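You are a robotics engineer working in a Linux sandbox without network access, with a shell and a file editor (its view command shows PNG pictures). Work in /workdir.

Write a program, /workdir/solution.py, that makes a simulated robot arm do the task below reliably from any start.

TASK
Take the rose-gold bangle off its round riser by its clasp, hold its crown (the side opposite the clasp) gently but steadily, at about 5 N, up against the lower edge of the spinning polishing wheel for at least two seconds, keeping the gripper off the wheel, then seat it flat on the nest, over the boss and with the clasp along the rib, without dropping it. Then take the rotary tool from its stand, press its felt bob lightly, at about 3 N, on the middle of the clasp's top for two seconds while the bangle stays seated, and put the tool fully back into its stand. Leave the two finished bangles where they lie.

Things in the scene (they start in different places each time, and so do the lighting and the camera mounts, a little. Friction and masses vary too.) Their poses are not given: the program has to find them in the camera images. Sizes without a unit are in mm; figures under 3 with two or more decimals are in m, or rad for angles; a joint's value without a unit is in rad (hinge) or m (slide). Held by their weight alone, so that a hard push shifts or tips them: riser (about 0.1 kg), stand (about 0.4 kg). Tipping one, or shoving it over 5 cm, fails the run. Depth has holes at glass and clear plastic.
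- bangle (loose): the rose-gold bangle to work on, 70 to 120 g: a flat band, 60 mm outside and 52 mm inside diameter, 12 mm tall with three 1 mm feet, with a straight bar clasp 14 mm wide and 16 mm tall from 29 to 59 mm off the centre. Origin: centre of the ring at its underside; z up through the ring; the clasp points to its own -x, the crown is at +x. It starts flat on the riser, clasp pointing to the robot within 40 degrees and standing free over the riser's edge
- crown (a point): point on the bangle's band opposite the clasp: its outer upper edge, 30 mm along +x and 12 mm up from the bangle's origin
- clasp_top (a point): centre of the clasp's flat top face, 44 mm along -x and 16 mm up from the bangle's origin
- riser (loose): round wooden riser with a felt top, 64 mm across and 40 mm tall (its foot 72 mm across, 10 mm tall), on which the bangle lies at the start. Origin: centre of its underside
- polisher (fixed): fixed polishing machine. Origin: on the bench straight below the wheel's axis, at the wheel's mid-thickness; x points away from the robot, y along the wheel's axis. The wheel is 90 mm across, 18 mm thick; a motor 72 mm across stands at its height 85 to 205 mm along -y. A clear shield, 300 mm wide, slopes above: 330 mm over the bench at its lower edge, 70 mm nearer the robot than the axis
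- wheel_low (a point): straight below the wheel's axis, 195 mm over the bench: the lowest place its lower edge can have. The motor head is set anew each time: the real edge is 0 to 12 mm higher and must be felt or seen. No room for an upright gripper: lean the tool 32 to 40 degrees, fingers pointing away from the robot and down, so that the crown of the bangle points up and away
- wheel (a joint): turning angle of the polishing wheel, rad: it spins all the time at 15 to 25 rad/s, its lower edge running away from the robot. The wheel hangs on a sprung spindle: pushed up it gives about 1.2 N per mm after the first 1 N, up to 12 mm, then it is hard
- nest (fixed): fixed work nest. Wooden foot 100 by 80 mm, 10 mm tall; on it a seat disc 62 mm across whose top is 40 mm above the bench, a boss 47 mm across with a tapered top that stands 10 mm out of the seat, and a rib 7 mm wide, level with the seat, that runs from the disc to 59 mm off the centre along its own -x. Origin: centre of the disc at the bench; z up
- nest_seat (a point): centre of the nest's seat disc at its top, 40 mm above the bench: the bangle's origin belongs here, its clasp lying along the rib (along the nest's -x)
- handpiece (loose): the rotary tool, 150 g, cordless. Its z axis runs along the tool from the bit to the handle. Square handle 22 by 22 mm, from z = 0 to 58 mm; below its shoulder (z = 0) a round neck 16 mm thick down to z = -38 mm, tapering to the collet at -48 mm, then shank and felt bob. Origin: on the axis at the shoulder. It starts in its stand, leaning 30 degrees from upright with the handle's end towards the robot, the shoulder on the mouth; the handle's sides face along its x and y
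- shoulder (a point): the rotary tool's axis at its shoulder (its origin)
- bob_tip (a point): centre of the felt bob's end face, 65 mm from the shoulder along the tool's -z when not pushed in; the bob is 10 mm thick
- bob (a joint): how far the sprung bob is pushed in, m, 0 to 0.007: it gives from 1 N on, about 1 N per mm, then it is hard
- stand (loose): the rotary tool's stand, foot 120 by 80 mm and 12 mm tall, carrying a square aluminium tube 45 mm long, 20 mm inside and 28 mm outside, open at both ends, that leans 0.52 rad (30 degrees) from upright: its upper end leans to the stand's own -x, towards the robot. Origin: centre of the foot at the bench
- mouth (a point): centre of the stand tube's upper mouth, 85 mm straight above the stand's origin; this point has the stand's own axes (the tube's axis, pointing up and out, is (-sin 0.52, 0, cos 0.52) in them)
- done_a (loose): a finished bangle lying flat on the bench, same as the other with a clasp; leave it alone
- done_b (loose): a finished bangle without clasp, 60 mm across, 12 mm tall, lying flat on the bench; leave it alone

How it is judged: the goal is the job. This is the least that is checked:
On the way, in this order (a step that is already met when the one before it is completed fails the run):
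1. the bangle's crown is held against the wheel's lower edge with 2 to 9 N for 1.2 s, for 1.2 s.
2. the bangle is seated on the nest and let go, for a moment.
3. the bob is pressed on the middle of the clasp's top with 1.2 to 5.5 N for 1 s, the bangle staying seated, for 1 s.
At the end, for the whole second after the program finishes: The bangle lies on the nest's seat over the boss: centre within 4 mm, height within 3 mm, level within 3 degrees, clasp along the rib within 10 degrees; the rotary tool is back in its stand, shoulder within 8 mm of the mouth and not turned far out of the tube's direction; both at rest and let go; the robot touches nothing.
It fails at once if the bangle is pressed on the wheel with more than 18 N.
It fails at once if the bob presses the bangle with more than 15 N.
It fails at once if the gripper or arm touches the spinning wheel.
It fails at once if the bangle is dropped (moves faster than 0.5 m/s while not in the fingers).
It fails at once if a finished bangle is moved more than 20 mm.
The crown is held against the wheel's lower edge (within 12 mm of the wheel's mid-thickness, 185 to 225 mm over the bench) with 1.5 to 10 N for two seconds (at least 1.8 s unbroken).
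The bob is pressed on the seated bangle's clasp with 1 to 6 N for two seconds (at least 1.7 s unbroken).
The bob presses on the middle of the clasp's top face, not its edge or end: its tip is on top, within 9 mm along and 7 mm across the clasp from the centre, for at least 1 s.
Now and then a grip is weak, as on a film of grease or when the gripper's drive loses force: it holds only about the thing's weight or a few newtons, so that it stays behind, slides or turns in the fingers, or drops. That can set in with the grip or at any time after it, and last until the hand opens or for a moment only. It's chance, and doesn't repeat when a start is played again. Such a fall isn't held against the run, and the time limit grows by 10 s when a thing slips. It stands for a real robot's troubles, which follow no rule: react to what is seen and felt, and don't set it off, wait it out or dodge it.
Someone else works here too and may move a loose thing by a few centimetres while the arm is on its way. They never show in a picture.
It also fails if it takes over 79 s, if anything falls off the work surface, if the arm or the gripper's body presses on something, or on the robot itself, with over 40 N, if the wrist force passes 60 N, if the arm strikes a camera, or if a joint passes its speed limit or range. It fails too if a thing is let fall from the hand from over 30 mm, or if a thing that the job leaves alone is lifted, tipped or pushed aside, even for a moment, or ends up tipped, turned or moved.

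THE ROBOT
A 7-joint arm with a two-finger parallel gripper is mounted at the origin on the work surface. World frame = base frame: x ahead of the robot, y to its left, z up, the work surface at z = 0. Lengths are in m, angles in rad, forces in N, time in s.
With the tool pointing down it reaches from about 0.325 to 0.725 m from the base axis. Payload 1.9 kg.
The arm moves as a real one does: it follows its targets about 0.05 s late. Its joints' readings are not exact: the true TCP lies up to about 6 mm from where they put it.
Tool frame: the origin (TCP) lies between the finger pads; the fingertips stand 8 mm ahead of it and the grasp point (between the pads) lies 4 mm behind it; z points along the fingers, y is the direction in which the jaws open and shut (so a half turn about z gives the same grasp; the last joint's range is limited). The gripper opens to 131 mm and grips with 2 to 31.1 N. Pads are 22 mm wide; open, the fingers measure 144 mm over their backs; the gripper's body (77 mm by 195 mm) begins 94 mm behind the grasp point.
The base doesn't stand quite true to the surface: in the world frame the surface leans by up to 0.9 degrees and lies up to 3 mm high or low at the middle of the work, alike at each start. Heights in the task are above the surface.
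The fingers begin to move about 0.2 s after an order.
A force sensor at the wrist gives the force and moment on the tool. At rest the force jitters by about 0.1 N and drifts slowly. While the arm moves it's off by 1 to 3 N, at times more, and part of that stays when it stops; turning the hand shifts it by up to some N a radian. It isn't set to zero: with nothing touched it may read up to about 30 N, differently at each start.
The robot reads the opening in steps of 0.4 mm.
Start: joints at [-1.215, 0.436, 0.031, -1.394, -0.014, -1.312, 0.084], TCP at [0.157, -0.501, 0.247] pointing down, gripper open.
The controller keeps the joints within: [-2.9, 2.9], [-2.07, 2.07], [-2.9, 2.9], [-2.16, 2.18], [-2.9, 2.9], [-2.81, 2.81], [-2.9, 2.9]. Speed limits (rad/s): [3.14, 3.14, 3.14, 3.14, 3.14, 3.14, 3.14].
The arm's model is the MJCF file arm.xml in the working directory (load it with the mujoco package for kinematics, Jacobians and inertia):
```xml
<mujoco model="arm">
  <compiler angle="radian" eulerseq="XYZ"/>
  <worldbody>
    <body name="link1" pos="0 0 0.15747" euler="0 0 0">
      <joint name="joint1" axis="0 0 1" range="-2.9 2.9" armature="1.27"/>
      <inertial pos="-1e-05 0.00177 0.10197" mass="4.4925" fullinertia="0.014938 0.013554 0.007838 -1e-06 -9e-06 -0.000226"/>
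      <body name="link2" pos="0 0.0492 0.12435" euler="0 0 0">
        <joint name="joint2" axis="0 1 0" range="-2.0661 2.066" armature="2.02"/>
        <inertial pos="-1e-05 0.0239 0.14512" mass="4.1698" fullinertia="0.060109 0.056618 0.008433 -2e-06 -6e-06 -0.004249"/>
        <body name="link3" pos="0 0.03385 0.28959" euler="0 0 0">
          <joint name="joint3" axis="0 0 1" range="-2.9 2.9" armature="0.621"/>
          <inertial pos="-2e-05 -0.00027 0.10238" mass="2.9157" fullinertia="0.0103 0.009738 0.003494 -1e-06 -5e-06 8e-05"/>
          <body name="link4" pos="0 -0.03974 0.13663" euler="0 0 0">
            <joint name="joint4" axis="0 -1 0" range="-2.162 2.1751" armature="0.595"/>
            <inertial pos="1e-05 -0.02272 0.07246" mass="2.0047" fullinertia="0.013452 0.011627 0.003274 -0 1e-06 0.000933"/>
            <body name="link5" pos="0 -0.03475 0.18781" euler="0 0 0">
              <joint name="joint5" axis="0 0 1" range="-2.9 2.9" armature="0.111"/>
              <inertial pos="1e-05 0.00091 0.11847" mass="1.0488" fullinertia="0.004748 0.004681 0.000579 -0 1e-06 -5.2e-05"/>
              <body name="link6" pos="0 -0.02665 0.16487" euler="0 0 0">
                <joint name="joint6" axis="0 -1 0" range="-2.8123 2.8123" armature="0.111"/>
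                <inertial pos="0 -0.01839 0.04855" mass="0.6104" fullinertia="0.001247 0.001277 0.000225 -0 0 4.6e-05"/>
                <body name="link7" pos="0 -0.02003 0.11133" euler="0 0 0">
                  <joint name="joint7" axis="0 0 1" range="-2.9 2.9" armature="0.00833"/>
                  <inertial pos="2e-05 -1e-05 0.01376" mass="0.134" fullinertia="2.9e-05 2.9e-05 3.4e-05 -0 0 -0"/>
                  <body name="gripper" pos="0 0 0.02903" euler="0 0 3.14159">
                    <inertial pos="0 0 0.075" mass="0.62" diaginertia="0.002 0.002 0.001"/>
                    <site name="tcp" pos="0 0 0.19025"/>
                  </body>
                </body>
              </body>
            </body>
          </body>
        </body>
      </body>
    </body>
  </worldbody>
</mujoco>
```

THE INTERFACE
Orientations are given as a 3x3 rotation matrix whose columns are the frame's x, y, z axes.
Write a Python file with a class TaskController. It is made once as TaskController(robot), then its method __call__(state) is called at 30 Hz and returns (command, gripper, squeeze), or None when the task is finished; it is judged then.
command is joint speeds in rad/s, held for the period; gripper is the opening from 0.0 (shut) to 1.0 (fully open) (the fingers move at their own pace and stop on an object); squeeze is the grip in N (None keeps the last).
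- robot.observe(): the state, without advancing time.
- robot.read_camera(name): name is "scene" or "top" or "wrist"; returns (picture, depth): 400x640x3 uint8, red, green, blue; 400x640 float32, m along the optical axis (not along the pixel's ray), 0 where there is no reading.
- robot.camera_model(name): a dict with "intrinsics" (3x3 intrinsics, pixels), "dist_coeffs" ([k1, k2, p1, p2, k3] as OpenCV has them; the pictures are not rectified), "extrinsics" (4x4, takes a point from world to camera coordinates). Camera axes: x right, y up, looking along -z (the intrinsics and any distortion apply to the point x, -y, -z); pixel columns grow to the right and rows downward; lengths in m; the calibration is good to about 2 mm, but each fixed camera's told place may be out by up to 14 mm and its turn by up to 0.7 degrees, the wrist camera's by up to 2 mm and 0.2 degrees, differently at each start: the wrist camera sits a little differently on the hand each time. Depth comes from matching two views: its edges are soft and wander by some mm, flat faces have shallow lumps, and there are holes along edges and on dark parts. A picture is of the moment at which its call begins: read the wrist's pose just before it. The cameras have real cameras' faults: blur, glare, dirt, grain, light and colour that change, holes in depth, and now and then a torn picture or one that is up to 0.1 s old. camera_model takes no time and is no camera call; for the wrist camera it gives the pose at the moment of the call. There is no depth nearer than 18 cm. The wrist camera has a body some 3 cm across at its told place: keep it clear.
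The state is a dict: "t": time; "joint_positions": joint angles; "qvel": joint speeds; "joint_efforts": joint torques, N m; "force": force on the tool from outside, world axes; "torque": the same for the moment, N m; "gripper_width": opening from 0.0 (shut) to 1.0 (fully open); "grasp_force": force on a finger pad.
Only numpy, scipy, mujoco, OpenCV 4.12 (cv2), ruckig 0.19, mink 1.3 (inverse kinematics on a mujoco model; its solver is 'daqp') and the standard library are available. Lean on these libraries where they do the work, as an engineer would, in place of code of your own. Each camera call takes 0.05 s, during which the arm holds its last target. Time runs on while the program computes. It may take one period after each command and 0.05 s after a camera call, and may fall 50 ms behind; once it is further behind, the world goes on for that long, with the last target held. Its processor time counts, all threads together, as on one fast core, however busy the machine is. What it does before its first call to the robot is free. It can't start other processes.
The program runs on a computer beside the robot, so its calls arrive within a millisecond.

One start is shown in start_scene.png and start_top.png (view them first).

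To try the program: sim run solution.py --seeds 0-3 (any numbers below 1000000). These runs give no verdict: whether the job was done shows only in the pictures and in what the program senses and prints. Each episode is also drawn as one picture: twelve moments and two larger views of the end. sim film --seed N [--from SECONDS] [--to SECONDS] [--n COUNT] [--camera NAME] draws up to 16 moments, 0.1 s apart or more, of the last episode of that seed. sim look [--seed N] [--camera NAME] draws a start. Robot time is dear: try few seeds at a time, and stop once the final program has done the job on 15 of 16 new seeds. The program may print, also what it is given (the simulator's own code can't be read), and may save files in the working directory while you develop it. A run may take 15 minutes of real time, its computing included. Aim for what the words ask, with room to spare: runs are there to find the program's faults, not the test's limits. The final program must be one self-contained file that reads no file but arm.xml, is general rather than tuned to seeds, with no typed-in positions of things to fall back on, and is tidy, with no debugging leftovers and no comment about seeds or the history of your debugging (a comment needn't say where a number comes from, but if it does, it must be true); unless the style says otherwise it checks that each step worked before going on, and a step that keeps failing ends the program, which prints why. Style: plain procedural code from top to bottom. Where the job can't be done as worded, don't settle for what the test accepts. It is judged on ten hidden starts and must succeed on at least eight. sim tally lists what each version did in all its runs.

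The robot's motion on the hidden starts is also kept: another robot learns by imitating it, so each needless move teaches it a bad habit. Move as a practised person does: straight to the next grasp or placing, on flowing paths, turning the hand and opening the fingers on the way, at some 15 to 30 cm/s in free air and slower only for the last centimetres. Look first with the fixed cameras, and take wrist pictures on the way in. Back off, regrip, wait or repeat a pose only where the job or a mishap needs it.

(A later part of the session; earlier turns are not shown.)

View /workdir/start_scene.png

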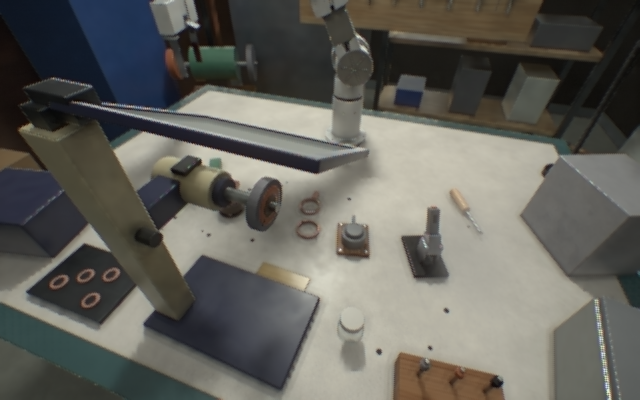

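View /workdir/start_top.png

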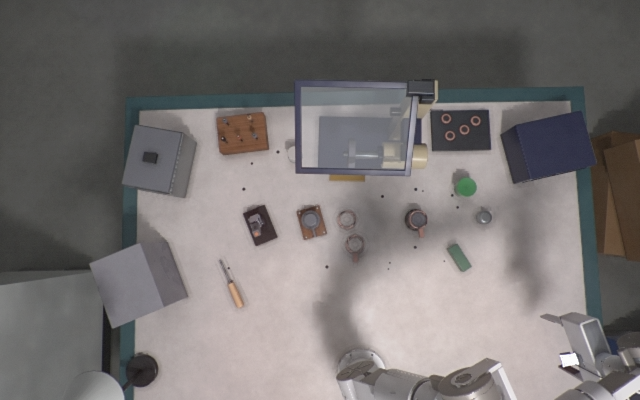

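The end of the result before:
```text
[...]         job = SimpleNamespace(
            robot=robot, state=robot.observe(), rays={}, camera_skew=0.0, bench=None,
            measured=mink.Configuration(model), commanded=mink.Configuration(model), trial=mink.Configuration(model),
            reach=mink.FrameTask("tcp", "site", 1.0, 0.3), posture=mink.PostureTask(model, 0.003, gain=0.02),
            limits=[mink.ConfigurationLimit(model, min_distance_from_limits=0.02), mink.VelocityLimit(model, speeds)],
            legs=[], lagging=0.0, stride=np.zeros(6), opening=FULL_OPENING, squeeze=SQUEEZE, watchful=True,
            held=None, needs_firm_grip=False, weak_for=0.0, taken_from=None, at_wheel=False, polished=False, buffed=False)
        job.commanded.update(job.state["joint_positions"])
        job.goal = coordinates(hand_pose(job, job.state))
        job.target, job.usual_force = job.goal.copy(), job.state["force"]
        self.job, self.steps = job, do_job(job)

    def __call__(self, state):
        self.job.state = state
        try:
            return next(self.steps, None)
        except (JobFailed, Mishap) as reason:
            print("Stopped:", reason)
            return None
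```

```bash
cd /workdir && cp solution.py v3.py && cat -n solution.py | sed -n 1,620p
```

```bash
cd /workdir && cat -n solution.py | sed -n '620,$p'
```

```text
     1	"""Polish a bangle's crown on the wheel, seat it on the nest and buff its clasp.
     2	
     3	The job is the function do_job at the end. Every step that moves the arm is a
     4	generator that yields one command per control period.
     5	"""
     6	from types import SimpleNamespace
     7	
     8	import cv2
     9	import mink
    10	import mujoco
    11	import numpy as np
    12	import ruckig
    13	from scipy.ndimage import map_coordinates
    14	from scipy.optimize import minimize
    15	from scipy.spatial.transform import Rotation
    16	
    17	cv2.setNumThreads(1)
    18	inv = np.linalg.inv
    19	
    20	MM = 0.001
    21	PERIOD = 1 / 30
    22	FULL_OPENING = 131 * MM
    23	SQUEEZE, LIGHT_SQUEEZE = 31.0, 2.0
    24	FAST, NEARBY, CAREFUL = 0.28, 0.15, 0.07    # hand speeds, m/s
    25	NEAR = 0.18                                 # no depth nearer than this
    26	BUMP = 16.0                                 # unexpected force that stops the hand, N
    27	POLISH_TIME = 2.25
    28	TRIES = 6
    29	GOOD_FIT = 0.75                             # share of a shape's pixels that must agree
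    30	WORK_CENTRE = (0.5, 0.0)                    # middle of the arm's working area
    31	HAND_WINDOW, HAND_CORNER = np.s_[90:290, 270:420], (270, 90)    # wrist pixels round the fingers
    32	CELL = 3 * MM                               # height map resolution
    33	UPRIGHT = (0, 1, 2, 5)                      # freedoms of a standing thing: x, y, z, yaw
    34	
    35	
    36	class Mishap(Exception):
    37	    """A step went wrong in a way that another try may put right."""
    38	
    39	
    40	class JobFailed(Exception):
    41	    """The job cannot go on; the message says why."""
    42	
    43	
    44	# ---------------------------------------------------------------- geometry
    45	
    46	def frame(position=(0, 0, 0), yaw=0.0, lean=0.0, roll=0.0):
    47	    """A 4x4 pose. A positive lean raises its x axis."""
    48	    pose = np.eye(4)
    49	    pose[:3, :3] = Rotation.from_euler("ZYX", [yaw, -lean, roll]).as_matrix()
    50	    pose[:3, 3] = position
    51	    return pose
    52	
    53	
    54	def shift(x=0.0, y=0.0, z=0.0):
    55	    """A translation given in mm."""
    56	    pose = np.eye(4)
    57	    pose[:3, 3] = np.array([x, y, z]) * MM
    58	    return pose
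    59	
    60	
    61	def coordinates(pose):
    62	    """The x, y, z, yaw, lean and roll of a pose."""
    63	    return np.r_[pose[:3, 3], Rotation.from_matrix(pose[:3, :3]).as_euler("ZYX") * [1, -1, 1]]
    64	
    65	
    66	def apply(pose, points):
    67	    return np.asarray(points) @ pose[:3, :3].T + pose[:3, 3]
    68	
    69	
    70	def distance(a, b):
    71	    return np.linalg.norm(a[:3, 3] - b[:3, 3])
    72	
    73	
    74	def levelled(pose):
    75	    return frame(pose[:3, 3], coordinates(pose)[3])
    76	
    77	
    78	def at_height(pose, z):
    79	    return shift(z=(z - pose[2, 3]) / MM) @ pose
    80	
    81	
    82	def bearing(pose):
    83	    """The direction in which a pose lies from the robot."""
    84	    return np.arctan2(pose[1, 3], pose[0, 3])
    85	
    86	
    87	# The "hand" frame is the tool frame turned half about x, so that its z points
    88	# back along the fingers and an upright hand has the world's axes.
    89	FLIP = np.diag([1.0, -1, -1, 1])
    90	ON_SEAT = shift(z=40)                       # bangle on the riser or on the nest
    91	UPSIDE_DOWN = shift(z=13) @ FLIP             # bangle turned over about its clasp
    92	HALF_TURN = frame(yaw=np.pi)
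    93	CROWN = shift(30, 0, 12)
    94	CLASP_TOP = shift(-44, 0, 16)
    95	MOUTH = frame((0, 0, 85 * MM), lean=0.52)
    96	BOB_TIP = shift(z=-65)
    97	HANDLE_GRIP = shift(z=24)
    98	ON_ITS_SIDE = frame((0, 0, 11 * MM), lean=np.pi / 2)    # tool lying on the bench, bob to +x
    99	WHEEL_LEAN = np.radians(38)
   100	LAYING_LEAN = np.radians(40)
   101	
   102	
   103	# ---------------------------------------------------------------- shapes of the things
   104	
   105	def box(x, y, z, pose=np.eye(4)):
   106	    """A box from its spans in mm."""
   107	    spans = np.array([x, y, z]) * MM
   108	    return mujoco.mjtGeom.mjGEOM_BOX, np.ptp(spans, axis=1) / 2, pose @ frame(spans.mean(axis=1))
   109	
   110	
   111	def cylinder(across, z, pose=np.eye(4)):
   112	    size = np.array([across, z[1] - z[0], 0]) * MM / 2
   113	    return mujoco.mjtGeom.mjGEOM_CYLINDER, size, pose @ shift(z=np.mean(z))
   114	
   115	
   116	def make_corners(x, y, z):
   117	    return np.array(np.meshgrid(x, y, z)).reshape(3, -1).T * MM
   118	
   119	
   120	def placed(parts, pose):
   121	    return [(kind, size, pose @ local) for kind, size, local in parts]
   122	
   123	
   124	def cast(shape, origin, rays):
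   125	    """The multiples of the rays at which they meet the shape, negative where they miss."""
   126	    flat = np.ascontiguousarray(rays, dtype=float).ravel()
   127	    count = len(flat) // 3
   128	    reach = np.empty(count)
   129	    mujoco.mj_multiRay(shape.model, shape.data, np.array(origin, dtype=float), flat, None, True, -1,
   130	                       np.empty(count, np.int32), reach, None, count, 100.0)
   131	    return reach.reshape(rays.shape[:-1])
   132	
   133	
   134	def heights_from_above(shape, x, y):
   135	    far = 20.0
   136	    reach = cast(shape, (0, 0, far), np.dstack([x, y, np.full_like(x, -far)]))
   137	    return np.where(reach > 0, far * (1 - reach), 0)
   138	
   139	
   140	def make_shape(parts):
   141	    """A model to cast rays at, its corners, and a coarse plan of its heights."""
   142	    spec = mujoco.MjSpec()
   143	    signs = make_corners((-1, 1), (-1, 1), (-1, 1)) / MM
   144	    corners = []
   145	    for kind, size, pose in parts:
   146	        quat = Rotation.from_matrix(pose[:3, :3]).as_quat(scalar_first=True)
   147	        spec.worldbody.add_geom(type=kind, size=size, pos=pose[:3, 3], quat=quat)
   148	        corners.append(apply(pose, signs * (size if size[2] else size[[0, 0, 1]])))
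   149	    model = spec.compile()
   150	    shape = SimpleNamespace(model=model, data=mujoco.MjData(model), corners=np.vstack(corners))
   151	    mujoco.mj_forward(model, shape.data)
   152	    low, high = shape.corners.min(axis=0) - 12 * MM, shape.corners.max(axis=0) + 12 * MM
   153	    x, y = np.meshgrid(np.linspace(low[0], high[0], 21), np.linspace(low[1], high[1], 17))
   154	    shape.plan = np.dstack([x, y, heights_from_above(shape, x, y)]).reshape(-1, 3)
   155	    return shape
   156	
   157	
   158	BANGLE_PARTS = [box((-59, -29), (-7, 7), (0, 16))] + [
   159	    box((26, 30), (-4, 4), (1, 12), frame(yaw=k * np.pi / 12)) for k in range(24)]
   160	RISER_PARTS = [cylinder(72, (0, 10)), cylinder(64, (0, 40))]
   161	NEST_PARTS = [box((-58, 42), (-40, 40), (0, 10)), box((-59, 0), (-3.5, 3.5), (10, 40)),
   162	              cylinder(62, (0, 40)), cylinder(47, (40, 46)), cylinder(43, (40, 50))]
   163	CAP_PARTS = [cylinder(12, (58, 60))]
   164	TOOL_PARTS = CAP_PARTS + [box((-11, 11), (-11, 11), (0, 58)), cylinder(16, (-38, 0)), cylinder(11, (-48, -38)),
   165	              cylinder(3, (-57, -48)), cylinder(10, (-65, -57))]
   166	STAND_PARTS = [box((-60, 60), (-40, 40), (0, 12)),
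   167	               box((-4, 27), (14, 19), (12, 70)), box((-4, 27), (-19, -14), (12, 70))] + [
   168	    box((10, 14), (-14, 14), (-45, 0), MOUTH @ frame(yaw=k * np.pi / 2)) for k in range(4)]
   169	# The polisher's base plate and column were measured in the depth pictures.
   170	BASE_PARTS = [box((0, 180), (-200, 100), (0, 16)), box((100, 150), (-185, -135), (16, 120))]
   171	AXLE = frame((0, 0, 246 * MM), roll=-np.pi / 2)
   172	HEAD_PARTS = [cylinder(90, (-9, 9), AXLE), cylinder(16, (-85, 0), AXLE), cylinder(72, (-205, -85), AXLE)]
   173	
   174	BANGLE = make_shape(BANGLE_PARTS)
   175	LOADED_RISER = make_shape(RISER_PARTS + placed(BANGLE_PARTS, ON_SEAT))
   176	NEST = make_shape(NEST_PARTS)
   177	CAP = make_shape(CAP_PARTS)
   178	FINGER = make_shape([box((-11, 11), (-4, 4), (-8, 70))])
   179	RISER = make_shape(RISER_PARTS)
   180	TOOL = make_shape(TOOL_PARTS)
   181	FALLEN_TOOL = make_shape(placed(TOOL_PARTS, ON_ITS_SIDE))
   182	STAND = make_shape(STAND_PARTS)
   183	LOADED_STAND = make_shape(STAND_PARTS + placed(TOOL_PARTS, MOUTH))
   184	POLISHER = make_shape(BASE_PARTS + HEAD_PARTS)
   185	POLISHER_BASE = make_shape(BASE_PARTS)
   186	
   187	
   188	# ---------------------------------------------------------------- seeing
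   189	
   190	def take_view(job, name):
   191	    """A rectified picture and depth, with the camera's pose (z ahead) and the bench's in it."""
   192	    hand = hand_pose(job, job.robot.observe())
   193	    camera = job.robot.camera_model(name)
   194	    picture, depth = job.robot.read_camera(name)
   195	    return make_view(job, name, camera, picture, depth, hand)
   196	
   197	
   198	def make_view(job, name, camera, picture, depth, hand):
   199	    matrix, distortion = camera["intrinsics"], np.asarray(camera["dist_coeffs"])
   200	    rows, columns = depth.shape
   201	    if distortion.any():
   202	        maps = cv2.initUndistortRectifyMap(matrix, distortion, None, matrix, (columns, rows), cv2.CV_32FC1)
   203	        picture = cv2.remap(picture, *maps, cv2.INTER_LINEAR)
   204	        depth = cv2.remap(depth, *maps, cv2.INTER_NEAREST)
   205	    raw = depth
   206	    if name == "wrist":
   207	        # The gripper is too near for depth, and smears the depth round its outline.
   208	        labels = cv2.connectedComponents((depth == 0).astype(np.uint8))[1]
   209	        gripper = (labels == labels[-1, columns // 2]) & (depth == 0)
   210	        depth = np.where(cv2.dilate(gripper.astype(np.uint8), np.ones((7, 7))) > 0, 0, depth)
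   211	    if name not in job.rays:
   212	        u, v = np.meshgrid(np.arange(columns), np.arange(rows))
   213	        job.rays[name] = (np.dstack([u, v, np.ones_like(u)]) @ inv(matrix).T).astype(np.float32)
   214	    view = SimpleNamespace(picture=picture, depth=depth, raw=raw, matrix=matrix, rays=job.rays[name], hand=hand,
   215	                           pose=inv(camera["extrinsics"]) @ FLIP,
   216	                           noise=1 * MM if name == "wrist" else 2 * MM)
   217	    if name == "wrist":
   218	        view.pose[:3, 3] -= job.camera_skew * hand[:3, 1]
   219	    view.bench = find_bench(view)
   220	    return view
   221	
   222	
   223	def points_in(view, window):
   224	    depth = view.depth[window]
   225	    return apply(view.pose, (view.rays[window] * depth[..., None])[depth > 0])
   226	
   227	
   228	def project(view, points):
   229	    local = apply(inv(view.pose), points)
   230	    return (local / np.maximum(local[..., 2:], 0.02)) @ view.matrix[:2].T
   231	
   232	
   233	def find_bench(view):
   234	    points = points_in(view, np.s_[::6, ::6])
   235	    points = points[(abs(points[:, 2]) < 0.035) & (points[:, 0] > 0.1) & (np.hypot(*points.T[:2]) < 0.75)]
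   236	    if len(points) < 100:
   237	        return np.eye(4)
   238	    terms = np.c_[points[:, :2], np.ones(len(points))]
   239	    plane = np.array([0, 0, np.median(points[:, 2])])
   240	    for tolerance in (8 * MM, 5 * MM, 4 * MM, 3 * MM):
   241	        on = abs(points[:, 2] - terms @ plane) < tolerance
   242	        plane = np.linalg.lstsq(terms[on], points[on, 2], rcond=None)[0]
   243	    return frame((0, 0, plane[2]), lean=plane[0], roll=plane[1])
   244	
   245	
   246	def search(view, shape, centre, radius, yaws):
   247	    """The pose on the bench at which the shape's plan best matches the height map."""
   248	    top = shape.plan[:, 2].max()
   249	    border = int(np.linalg.norm(shape.plan[:, :2], axis=1).max() / CELL) + 2
   250	    side = 2 * (int(radius / CELL) + border) + 1
   251	    corner = np.float32(centre[:2]) - np.float32(side // 2 * CELL)
   252	    cloud = cv2.transform(view.rays * view.depth[..., None], (inv(view.bench) @ view.pose)[:3])
   253	    cells = (cloud[..., :2] - corner) / CELL + 0.5
   254	    keep = cv2.inRange(cells, (0, 0), (side - 0.01, side - 0.01)) > 0
   255	    keep &= (view.depth > 0) & (cloud[..., 2] < top + 0.02)
   256	    height = np.full((side, side), -1, np.float32)
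   257	    np.maximum.at(height.ravel(), cells[keep].astype(int) @ [1, side], cloud[..., 2][keep])
   258	    height = np.where(height > -1, height, cv2.dilate(height, np.ones((2, 2))))
   259	    likely = cv2.dilate(height, np.ones((9, 9))) > 0.75 * top
   260	    likely[:border] = likely[-border:] = likely[:, :border] = likely[:, -border:] = False
   261	    likely[side // 2, side // 2] = True
   262	    spots = np.flatnonzero(likely)
   263	    expected = shape.plan[:, 2].astype(np.float32)
   264	    costs = []
   265	    for yaw in yaws:
   266	        offsets = np.rint(apply(frame(yaw=yaw), shape.plan)[:, :2] / CELL).astype(int) @ [1, side]
   267	        found = height.ravel()[spots[:, None] + offsets]
   268	        gaps = np.minimum(abs(found - expected) / (8 * MM + 0.1 * expected), 1)
   269	        costs.append(np.where(found > -1, gaps, np.float32(0.55)).mean(axis=1))
   270	    turn, spot = np.unravel_index(np.argmin(costs), (len(yaws), len(spots)))
   271	    row, column = divmod(spots[spot], side)
   272	    return view.bench @ frame((corner[0] + column * CELL, corner[1] + row * CELL, 0), yaws[turn])
   273	
   274	
   275	def smooth(image, sigma):
   276	    return cv2.GaussianBlur(image.astype(np.float32), (0, 0), sigma)
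   277	
   278	
   279	def draw(view, shape, pose, rays):
   280	    """The shape's depth along the camera's rays, negative where they miss it."""
   281	    camera = inv(pose) @ view.pose
   282	    return cast(shape, camera[:3, 3], rays @ camera[:3, :3].T)
   283	
   284	
   285	def window_round(view, shape, pose, margin):
   286	    pixels = project(view, apply(pose, shape.corners))
   287	    size = view.depth.shape[::-1]
   288	    return (np.clip(pixels.min(axis=0) - margin, 0, size).astype(int),
   289	            np.clip(pixels.max(axis=0) + margin, 0, size).astype(int))
   290	
   291	
   292	def refine(view, shape, pose, free=UPRIGHT, support=None, blurs=(3, 2.5, 2.5, 2, 1.2, 1.2, 1.2, 1.2)):
   293	    """Move the shape until its drawn depth matches the seen one (Gauss-Newton, coarse to fine).
   294	
   295	    `support` is a (shape, pose) that it rests on. Returns the pose and its fit, 0 to 1.
   296	    """
   297	    low, high = window_round(view, shape, pose, 9)
   298	    if np.any(high - low < 20):
   299	        return pose, 0.0
   300	    step = 1 + int(np.sqrt(np.prod(high - low)) / 130)
   301	    window = np.s_[low[1]:high[1]:step, low[0]:high[0]:step]
   302	    rays, depth = view.rays[window], view.depth[window]
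   303	    valid = depth > 0
   304	    over_bench = inv(view.bench) @ view.pose
   305	    behind = np.minimum(cv2.dilate(smooth(depth, 0.8) / np.maximum(smooth(valid, 0.8), 1e-3), np.ones((7, 7))),
   306	                        over_bench[2, 3] / np.maximum(-rays @ over_bench[2, :3], 0.01))
< truncated lines 307-334 >
   335	        return pose, 0.0
   336	    return pose, float(np.mean(np.maximum(1 - (misfit / 3.5) ** 2, 0)))
   337	
   338	
   339	def redness(picture):
   340	    """Log of red over green, with the picture's typical colour as white."""
   341	    colour = np.log(picture / np.float32(np.percentile(picture[::8, ::8], 70, axis=(0, 1)) + 1) + np.float32(0.08))
   342	    return colour[..., 0] - colour[..., 1]
   343	
   344	
   345	def rose_rings(view, level, centre, radius, count):
   346	    """Poses of the best matches of a rose ring whose top is at the given height, clasp to -x."""
   347	    cell = 1.5 * MM
   348	    steps = np.arange(-radius - 0.065, radius + 0.065, cell)
   349	    x, y = np.meshgrid(centre[0] + steps, centre[1] + steps)
   350	    pixels = project(view, apply(view.bench, np.dstack([x, y, np.full_like(x, level)]))).astype(np.float32)
   351	    plan = cv2.remap(np.clip(redness(view.picture), 0, 0.4), pixels, None, cv2.INTER_LINEAR)
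   352	    band = abs(np.hypot(*np.meshgrid(*[np.arange(-27, 28) * cell] * 2)) - 28 * MM)
   353	    ring = np.exp(-(band / (2.5 * MM)) ** 2) - np.exp(-(band / (7.5 * MM)) ** 2) / 3
   354	    scores = cv2.filter2D(plan, -1, ring)
   355	    scores[np.hypot(x - centre[0], y - centre[1]) > radius] = -np.inf
   356	    yaws = np.radians(np.arange(-180, 180, 4))
   357	    along, across = np.meshgrid(np.arange(-56, -35, 2) * MM, np.array([-11, -4, 0, 4, 11]) * MM)
   358	    clasp = (along + 1j * across) * np.exp(1j * yaws)[:, None, None] / cell
   359	    rings = []
   360	    for _ in range(count):
   361	        row, column = np.unravel_index(scores.argmax(), scores.shape)
   362	        scores[np.hypot(x - x[row, column], y - y[row, column]) < 0.03] = -np.inf
   363	        samples = plan[np.rint(row + clasp.imag).astype(int), np.rint(column + clasp.real).astype(int)]
   364	        yaw = yaws[np.argmax(samples.mean(axis=2) @ [-1, 1, 1, 1, -1])]
   365	        rings.append(view.bench @ frame((x[row, column], y[row, column], level - 12 * MM), yaw))
   366	    return rings
   367	
   368	
   369	def rose_share(view, pose):
   370	    """The share of the bangle's outline at a pose that is rose in the picture."""
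   371	    low, high = window_round(view, BANGLE, pose, 1)
   372	    window = np.s_[low[1]:high[1], low[0]:high[0]]
   373	    shown = draw(view, BANGLE, pose, view.rays[window]) > 0
   374	    return np.mean(redness(view.picture)[window][shown] > 0.12) if shown.any() else 0.0
   375	
   376	
   377	def height_at(view, pose):
   378	    """The median height over the bench of what is seen round a point."""
   379	    u, v = project(view, pose[:3, 3]).astype(int)
   380	    points = apply(inv(view.bench), points_in(view, np.s_[v - 5:v + 6, u - 5:u + 6]))
   381	    return np.median(points[:, 2]) if len(points) else 0.0
   382	
   383	
   384	def locate(view, shape, guess, radius=0.07, turns=range(-30, 31, 10)):
   385	    """The pose and fit of a thing that stands on the bench near the guess."""
   386	    start = search(view, shape, guess[:2, 3], radius, coordinates(guess)[3] + np.radians(turns))
   387	    return refine(view, shape, start)
   388	
   389	
   390	def redness_in_hand(view):
   391	    """The redness round the fingers, stretched where haze has washed the colours out."""
   392	    red = redness(view.picture)[HAND_WINDOW]
   393	    strongest = np.percentile(red * (view.raw[HAND_WINDOW] == 0), 99.6)
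   394	    return red / np.clip(strongest / 0.45, 0.3, 1)
   395	
   396	
   397	def band_scorer(view):
   398	    """A function that rates a pose of the held bangle, 0 to 1, by following the middle of its band.
   399	
   400	    The band is rose, and has the right depth or none: most of it is too near for the camera.
   401	    """
   402	    red = np.clip((redness_in_hand(view) - 0.08) / 0.2, 0, 1)
   403	    depth = cv2.erode(view.raw[HAND_WINDOW], np.ones((3, 3)))
   404	    levels = np.arange(0.15, 0.28, 0.01)
   405	    layers = np.array([smooth(red * np.where(depth > 0, np.clip(2 - abs(depth - level) / (8 * MM), 0, 1),
   406	                                             1 if level < NEAR + 0.015 else 0.7), 1.5) for level in levels])
   407	    angles = np.radians(np.arange(-150, 151, 6))
   408	    band = np.c_[28 * np.cos(angles), 28 * np.sin(angles), np.full(len(angles), 6.5)] * MM
   409	    to_camera = inv(view.pose) @ view.hand
   410	
   411	    def score(held):
   412	        points = apply(to_camera @ held, band)
   413	        u, v = (points / points[:, 2:] @ view.matrix[:2].T - HAND_CORNER).T
   414	        return map_coordinates(layers, [(points[:, 2] - levels[0]) / 0.01, v, u], order=1).mean()
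   415	    return score
   416	
   417	
   418	def tool_scorer(view):
   419	    """A function that rates a pose of the held tool, about 1 when right, by its depth and orange cap."""
   420	    rays, depth = view.rays[HAND_WINDOW], view.raw[HAND_WINDOW]
   421	    red = np.clip((redness_in_hand(view) - 0.17) / 0.08, -1, 1)
   422	    nearest = cv2.erode(depth, np.ones((3, 3)))
   423	    deep_in_hole = cv2.dilate(depth, np.ones((3, 3))) == 0
   424	    fingers = np.full(depth.shape, np.inf)
   425	    for side in (-15, 15):
   426	        reach = draw(view, FINGER, view.hand @ shift(y=side), rays)
   427	        fingers = np.where(reach > 0, np.minimum(fingers, reach), fingers)
   428	
   429	    def score(held):
   430	        pose = view.hand @ held
   431	        low, high = (np.maximum(corner - HAND_CORNER, 0) for corner in window_round(view, TOOL, pose, 1))
   432	        part = np.s_[low[1]:high[1], low[0]:high[0]]
   433	        if not rays[part].size:
   434	            return 0.0
   435	        reach = draw(view, TOOL, pose, rays[part])
   436	        shown = (reach > 0) & (reach < fingers[part])
   437	        reach, seen, near = reach[shown], depth[part][shown], nearest[part][shown]
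   438	        agrees = np.clip(1.5 - abs(np.clip(reach, near, seen) - reach) / (3 * MM), -1, 1)
   439	        evidence = np.where(seen > 0, np.where(reach < NEAR - 5 * MM, -1, agrees),
   440	                            (reach < NEAR + 5 * MM) & deep_in_hole[part][shown])
   441	        cap = draw(view, CAP, pose, rays[part][shown])
   442	        on_cap = (cap > 0) & (cap < reach + MM)
   443	        return (evidence.sum() * (np.mean(reach) / 0.16 if len(reach) else 1) + 3 * red[part][shown][on_cap].sum()) / 1800
   444	    return score
   445	
   446	
   447	def fit_grip(score, held, starts=((0, 0, 0, 0),)):
   448	    """The change (x, y, z in mm, turn in degrees) of a pose in the hand that the picture favours, and its score."""
   449	    def cost(change):
   450	        return 0.001 * np.hypot(change[0], change[2]) ** 1.5 - score(slipped(held, change))
   451	    start = min(starts, key=cost)
   452	    simplex = start + np.vstack([np.zeros(4), np.diag([2, 1.5, -3, -5])])
   453	    change = minimize(cost, start, method="Nelder-Mead",
   454	                      options={"initial_simplex": simplex, "maxfev": 60 if len(starts) == 1 else 150}).x
   455	    return change, score(slipped(held, change))
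   456	
   457	
   458	def slipped(held, change):
   459	    """A pose in the hand after sliding between the pads and turning about their middle."""
   460	    return shift(change[0], change[1], change[2] + 5) @ frame(lean=np.radians(change[3])) @ shift(z=-5) @ held
   461	
   462	
   463	# ---------------------------------------------------------------- moving
   464	
   465	def hand_pose(job, state):
   466	    job.measured.update(state["joint_positions"])
   467	    return job.measured.get_transform_frame_to_world("tcp", "site").as_matrix() @ FLIP
   468	
   469	
   470	def goal_pose(job):
   471	    return frame(job.goal[:3], *job.goal[3:])
   472	
   473	
   474	def solve_towards(job, configuration, hand):
   475	    """One period's worth of inverse kinematics, drawing joints 3 and 5 gently towards zero."""
   476	    job.reach.set_target(mink.SE3.from_matrix(hand @ FLIP))
   477	    job.posture.set_target(configuration.q * [1, 1, 0, 1, 0, 1, 1])
   478	    for _ in range(2):
   479	        speeds = mink.solve_ik(configuration, [job.reach, job.posture], PERIOD / 2, "daqp", limits=job.limits)
   480	        configuration.integrate_inplace(speeds, PERIOD / 2)
   481	    return np.linalg.norm(job.reach.compute_error(configuration) * [1, 1, 1, 0.2, 0.2, 0.2])
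   482	
   483	
   484	def way_to(job, hand):
   485	    """The change of coordinates from the present goal to a pose, within the last joint's turn."""
   486	    goal = coordinates(hand)
   487	    goal[3] = bearing(hand) + (goal[3] - bearing(hand) + np.pi) % (2 * np.pi) - np.pi
   488	    return goal - job.goal
   489	
   490	
   491	def within_reach(job, hand):
   492	    job.trial.update(job.commanded.q)
   493	    change = way_to(job, hand)
   494	    for share in np.minimum(np.linspace(0, 1.2, 60), 1):
   495	        step = job.goal + share * change
   496	        error = solve_towards(job, job.trial, frame(step[:3], *step[3:]))
   497	    return error < MM
   498	
   499	
   500	def clear_of_polisher(job, hand):
   501	    """Whether the gripper's body, the camera and the wrist stay off the wheel, motor and shield."""
   502	    outline = np.vstack([make_corners((-40, 40), (-100, 100), (98, 175)), make_corners((57, 91), (5, 39), (154, 188)),
   503	                         make_corners((-45, 45), (-45, 45), (240, 330))])
   504	    x, y, z = apply(inv(job.polisher) @ hand, outline).T / MM
   505	    return not np.any((x > -85) & (z > 305) & (y < 170) | (x > -60) & (z > 175) & (y < 110))
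   506	
   507	
   508	def move(job, hand, speed):
   509	    """Start a straight leg from the present goal. Legs under way add up, which rounds the corners."""
   510	    change = way_to(job, hand)
   511	    length = max(np.linalg.norm(change[:3]), 0.25 * abs(change[3:]).max(), 1e-6)
   512	    request = ruckig.InputParameter(1)
   513	    request.target_position = [length]
   514	    request.max_velocity, request.max_acceleration, request.max_jerk = [speed], [0.7], [4.0]
   515	    profile = ruckig.Trajectory(1)
   516	    ruckig.Ruckig(1).calculate(request, profile)
   517	    times = np.arange(PERIOD, profile.duration, PERIOD)
   518	    job.legs.append([change * (1 - profile.at_time(t)[0][0] / length) for t in times])
   519	    job.goal = job.goal + change
   520	
   521	
   522	def tick(job):
   523	    """Advance the legs by one period, command the joint speeds for it, and watch for mishaps."""
   524	    job.legs = [leg for leg in job.legs if leg]
   525	    target = job.target if job.lagging else job.goal - sum(leg.pop(0) for leg in job.legs)
   526	    job.stride, job.target = target - job.target, target
   527	    before = job.commanded.q
   528	    error = solve_towards(job, job.commanded, frame(target[:3], *target[3:]))
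   529	    yield (job.commanded.q - before) / PERIOD, job.opening / FULL_OPENING, job.squeeze
   530	
   531	    job.lagging = job.lagging + PERIOD if error > 4 * MM else 0.0
   532	    if job.lagging > 1.0:
   533	        raise JobFailed("the arm cannot reach where the hand has to go")
   534	    push = job.state["force"] - job.usual_force
   535	    job.usual_force = job.usual_force + push * PERIOD / 3
   536	    if job.watchful and np.linalg.norm(push) > BUMP:
   537	        job.goal, job.legs = coordinates(hand_pose(job, job.state)), []
   538	        job.goal[3] = target[3]
   539	        job.goal[:3] += 2 * MM * push / np.linalg.norm(push)
   540	        job.stride = np.zeros(6)
   541	        raise Mishap("the hand bumped into something")
   542	    if job.held is not None and finger_gap(job) < job.held_width - 3 * MM:
   543	        job.held = None
   544	        raise Mishap("it slipped out of the fingers")
   545	    job.weak_for = job.weak_for + PERIOD if job.state["grasp_force"] < 0.9 * SQUEEZE else 0.0
   546	    if job.needs_firm_grip and job.weak_for > 0.2:
   547	        raise Mishap("the grip lost its force")
   548	
   549	
   550	def finger_gap(job):
   551	    return job.state["gripper_width"] * FULL_OPENING
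   552	
   553	
   554	def follow(job, until=0.0):
   555	    """Follow the legs until only `until` seconds of them are left."""
   556	    while max(map(len, job.legs), default=0) * PERIOD > until:
   557	        yield from tick(job)
   558	
   559	
   560	def go(job, hand, speed, until=0.0):
   561	    move(job, hand, speed)
   562	    yield from follow(job, until)
   563	
   564	
   565	def wait(job, seconds):
   566	    for _ in range(round(seconds / PERIOD)):
   567	        yield from tick(job)
   568	
   569	
   570	def brake(job):
   571	    """Give up the legs under way and come to rest."""
   572	    job.needs_firm_grip = False
   573	    if any(job.legs):
   574	        count = int(np.clip(np.linalg.norm(job.stride[:3]) / MM, 2, 8))
   575	        job.goal = job.target + job.stride * count / 2
   576	        job.legs = [[job.stride * (count - k) ** 2 / (2 * count) for k in range(1, count)]]
   577	    job.watchful = False
   578	    try:
   579	        yield from follow(job)
   580	        yield from wait(job, 0.15)
   581	    finally:
   582	        job.watchful = True
   583	
   584	
   585	def cross(job, hand, until=0.0):
   586	    """Travel to a pose on an arc that gains its height first."""
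   587	    if job.goal[2] < hand[2, 3] - 5 * MM:
   588	        move(job, at_height(goal_pose(job), hand[2, 3]), FAST)
   589	        yield from wait(job, 0.15)
   590	        yield from follow(job, 0.65)
   591	    yield from go(job, hand, FAST, until)
   592	
   593	
   594	def press(job, direction, force, travel, give):
   595	    """Feel along a direction for a sprung contact and hold the force on it for the polishing time.
   596	
   597	    The contact must come within `travel`, and the force within `give` beyond the first touch.
   598	    """
   599	    readings = []
   600	    for _ in range(6):
   601	        yield from tick(job)
   602	        readings.append(job.state["force"])
   603	    zero = np.mean(readings, axis=0)
   604	    advance = speed = felt = steady = 0.0
   605	    deadline = job.state["t"] + 8
   606	    while steady < POLISH_TIME:
   607	        felt += 0.5 * ((zero - job.state["force"]) @ direction - felt)
   608	        wanted = 0.015 if felt < 0.8 else np.clip(3 * MM * (force - felt), -0.03, 0.015)
   609	        speed += 0.5 * (wanted - speed)
   610	        advance += speed * PERIOD
   611	        if felt > 0.45 * force:
   612	            travel = min(travel, advance + give)
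   613	        if advance > travel or job.state["t"] > deadline:
   614	            raise Mishap(f"the contact force would not stay at {force:.0f} N")
   615	        job.goal[:3] += direction * speed * PERIOD
   616	        steady = steady + PERIOD if abs(felt - force) < (0.45 if steady else 0.2) * force else 0.0
   617	        yield from tick(job)
   618	
   619	
   620	def touch_down(job, direction, travel):
```

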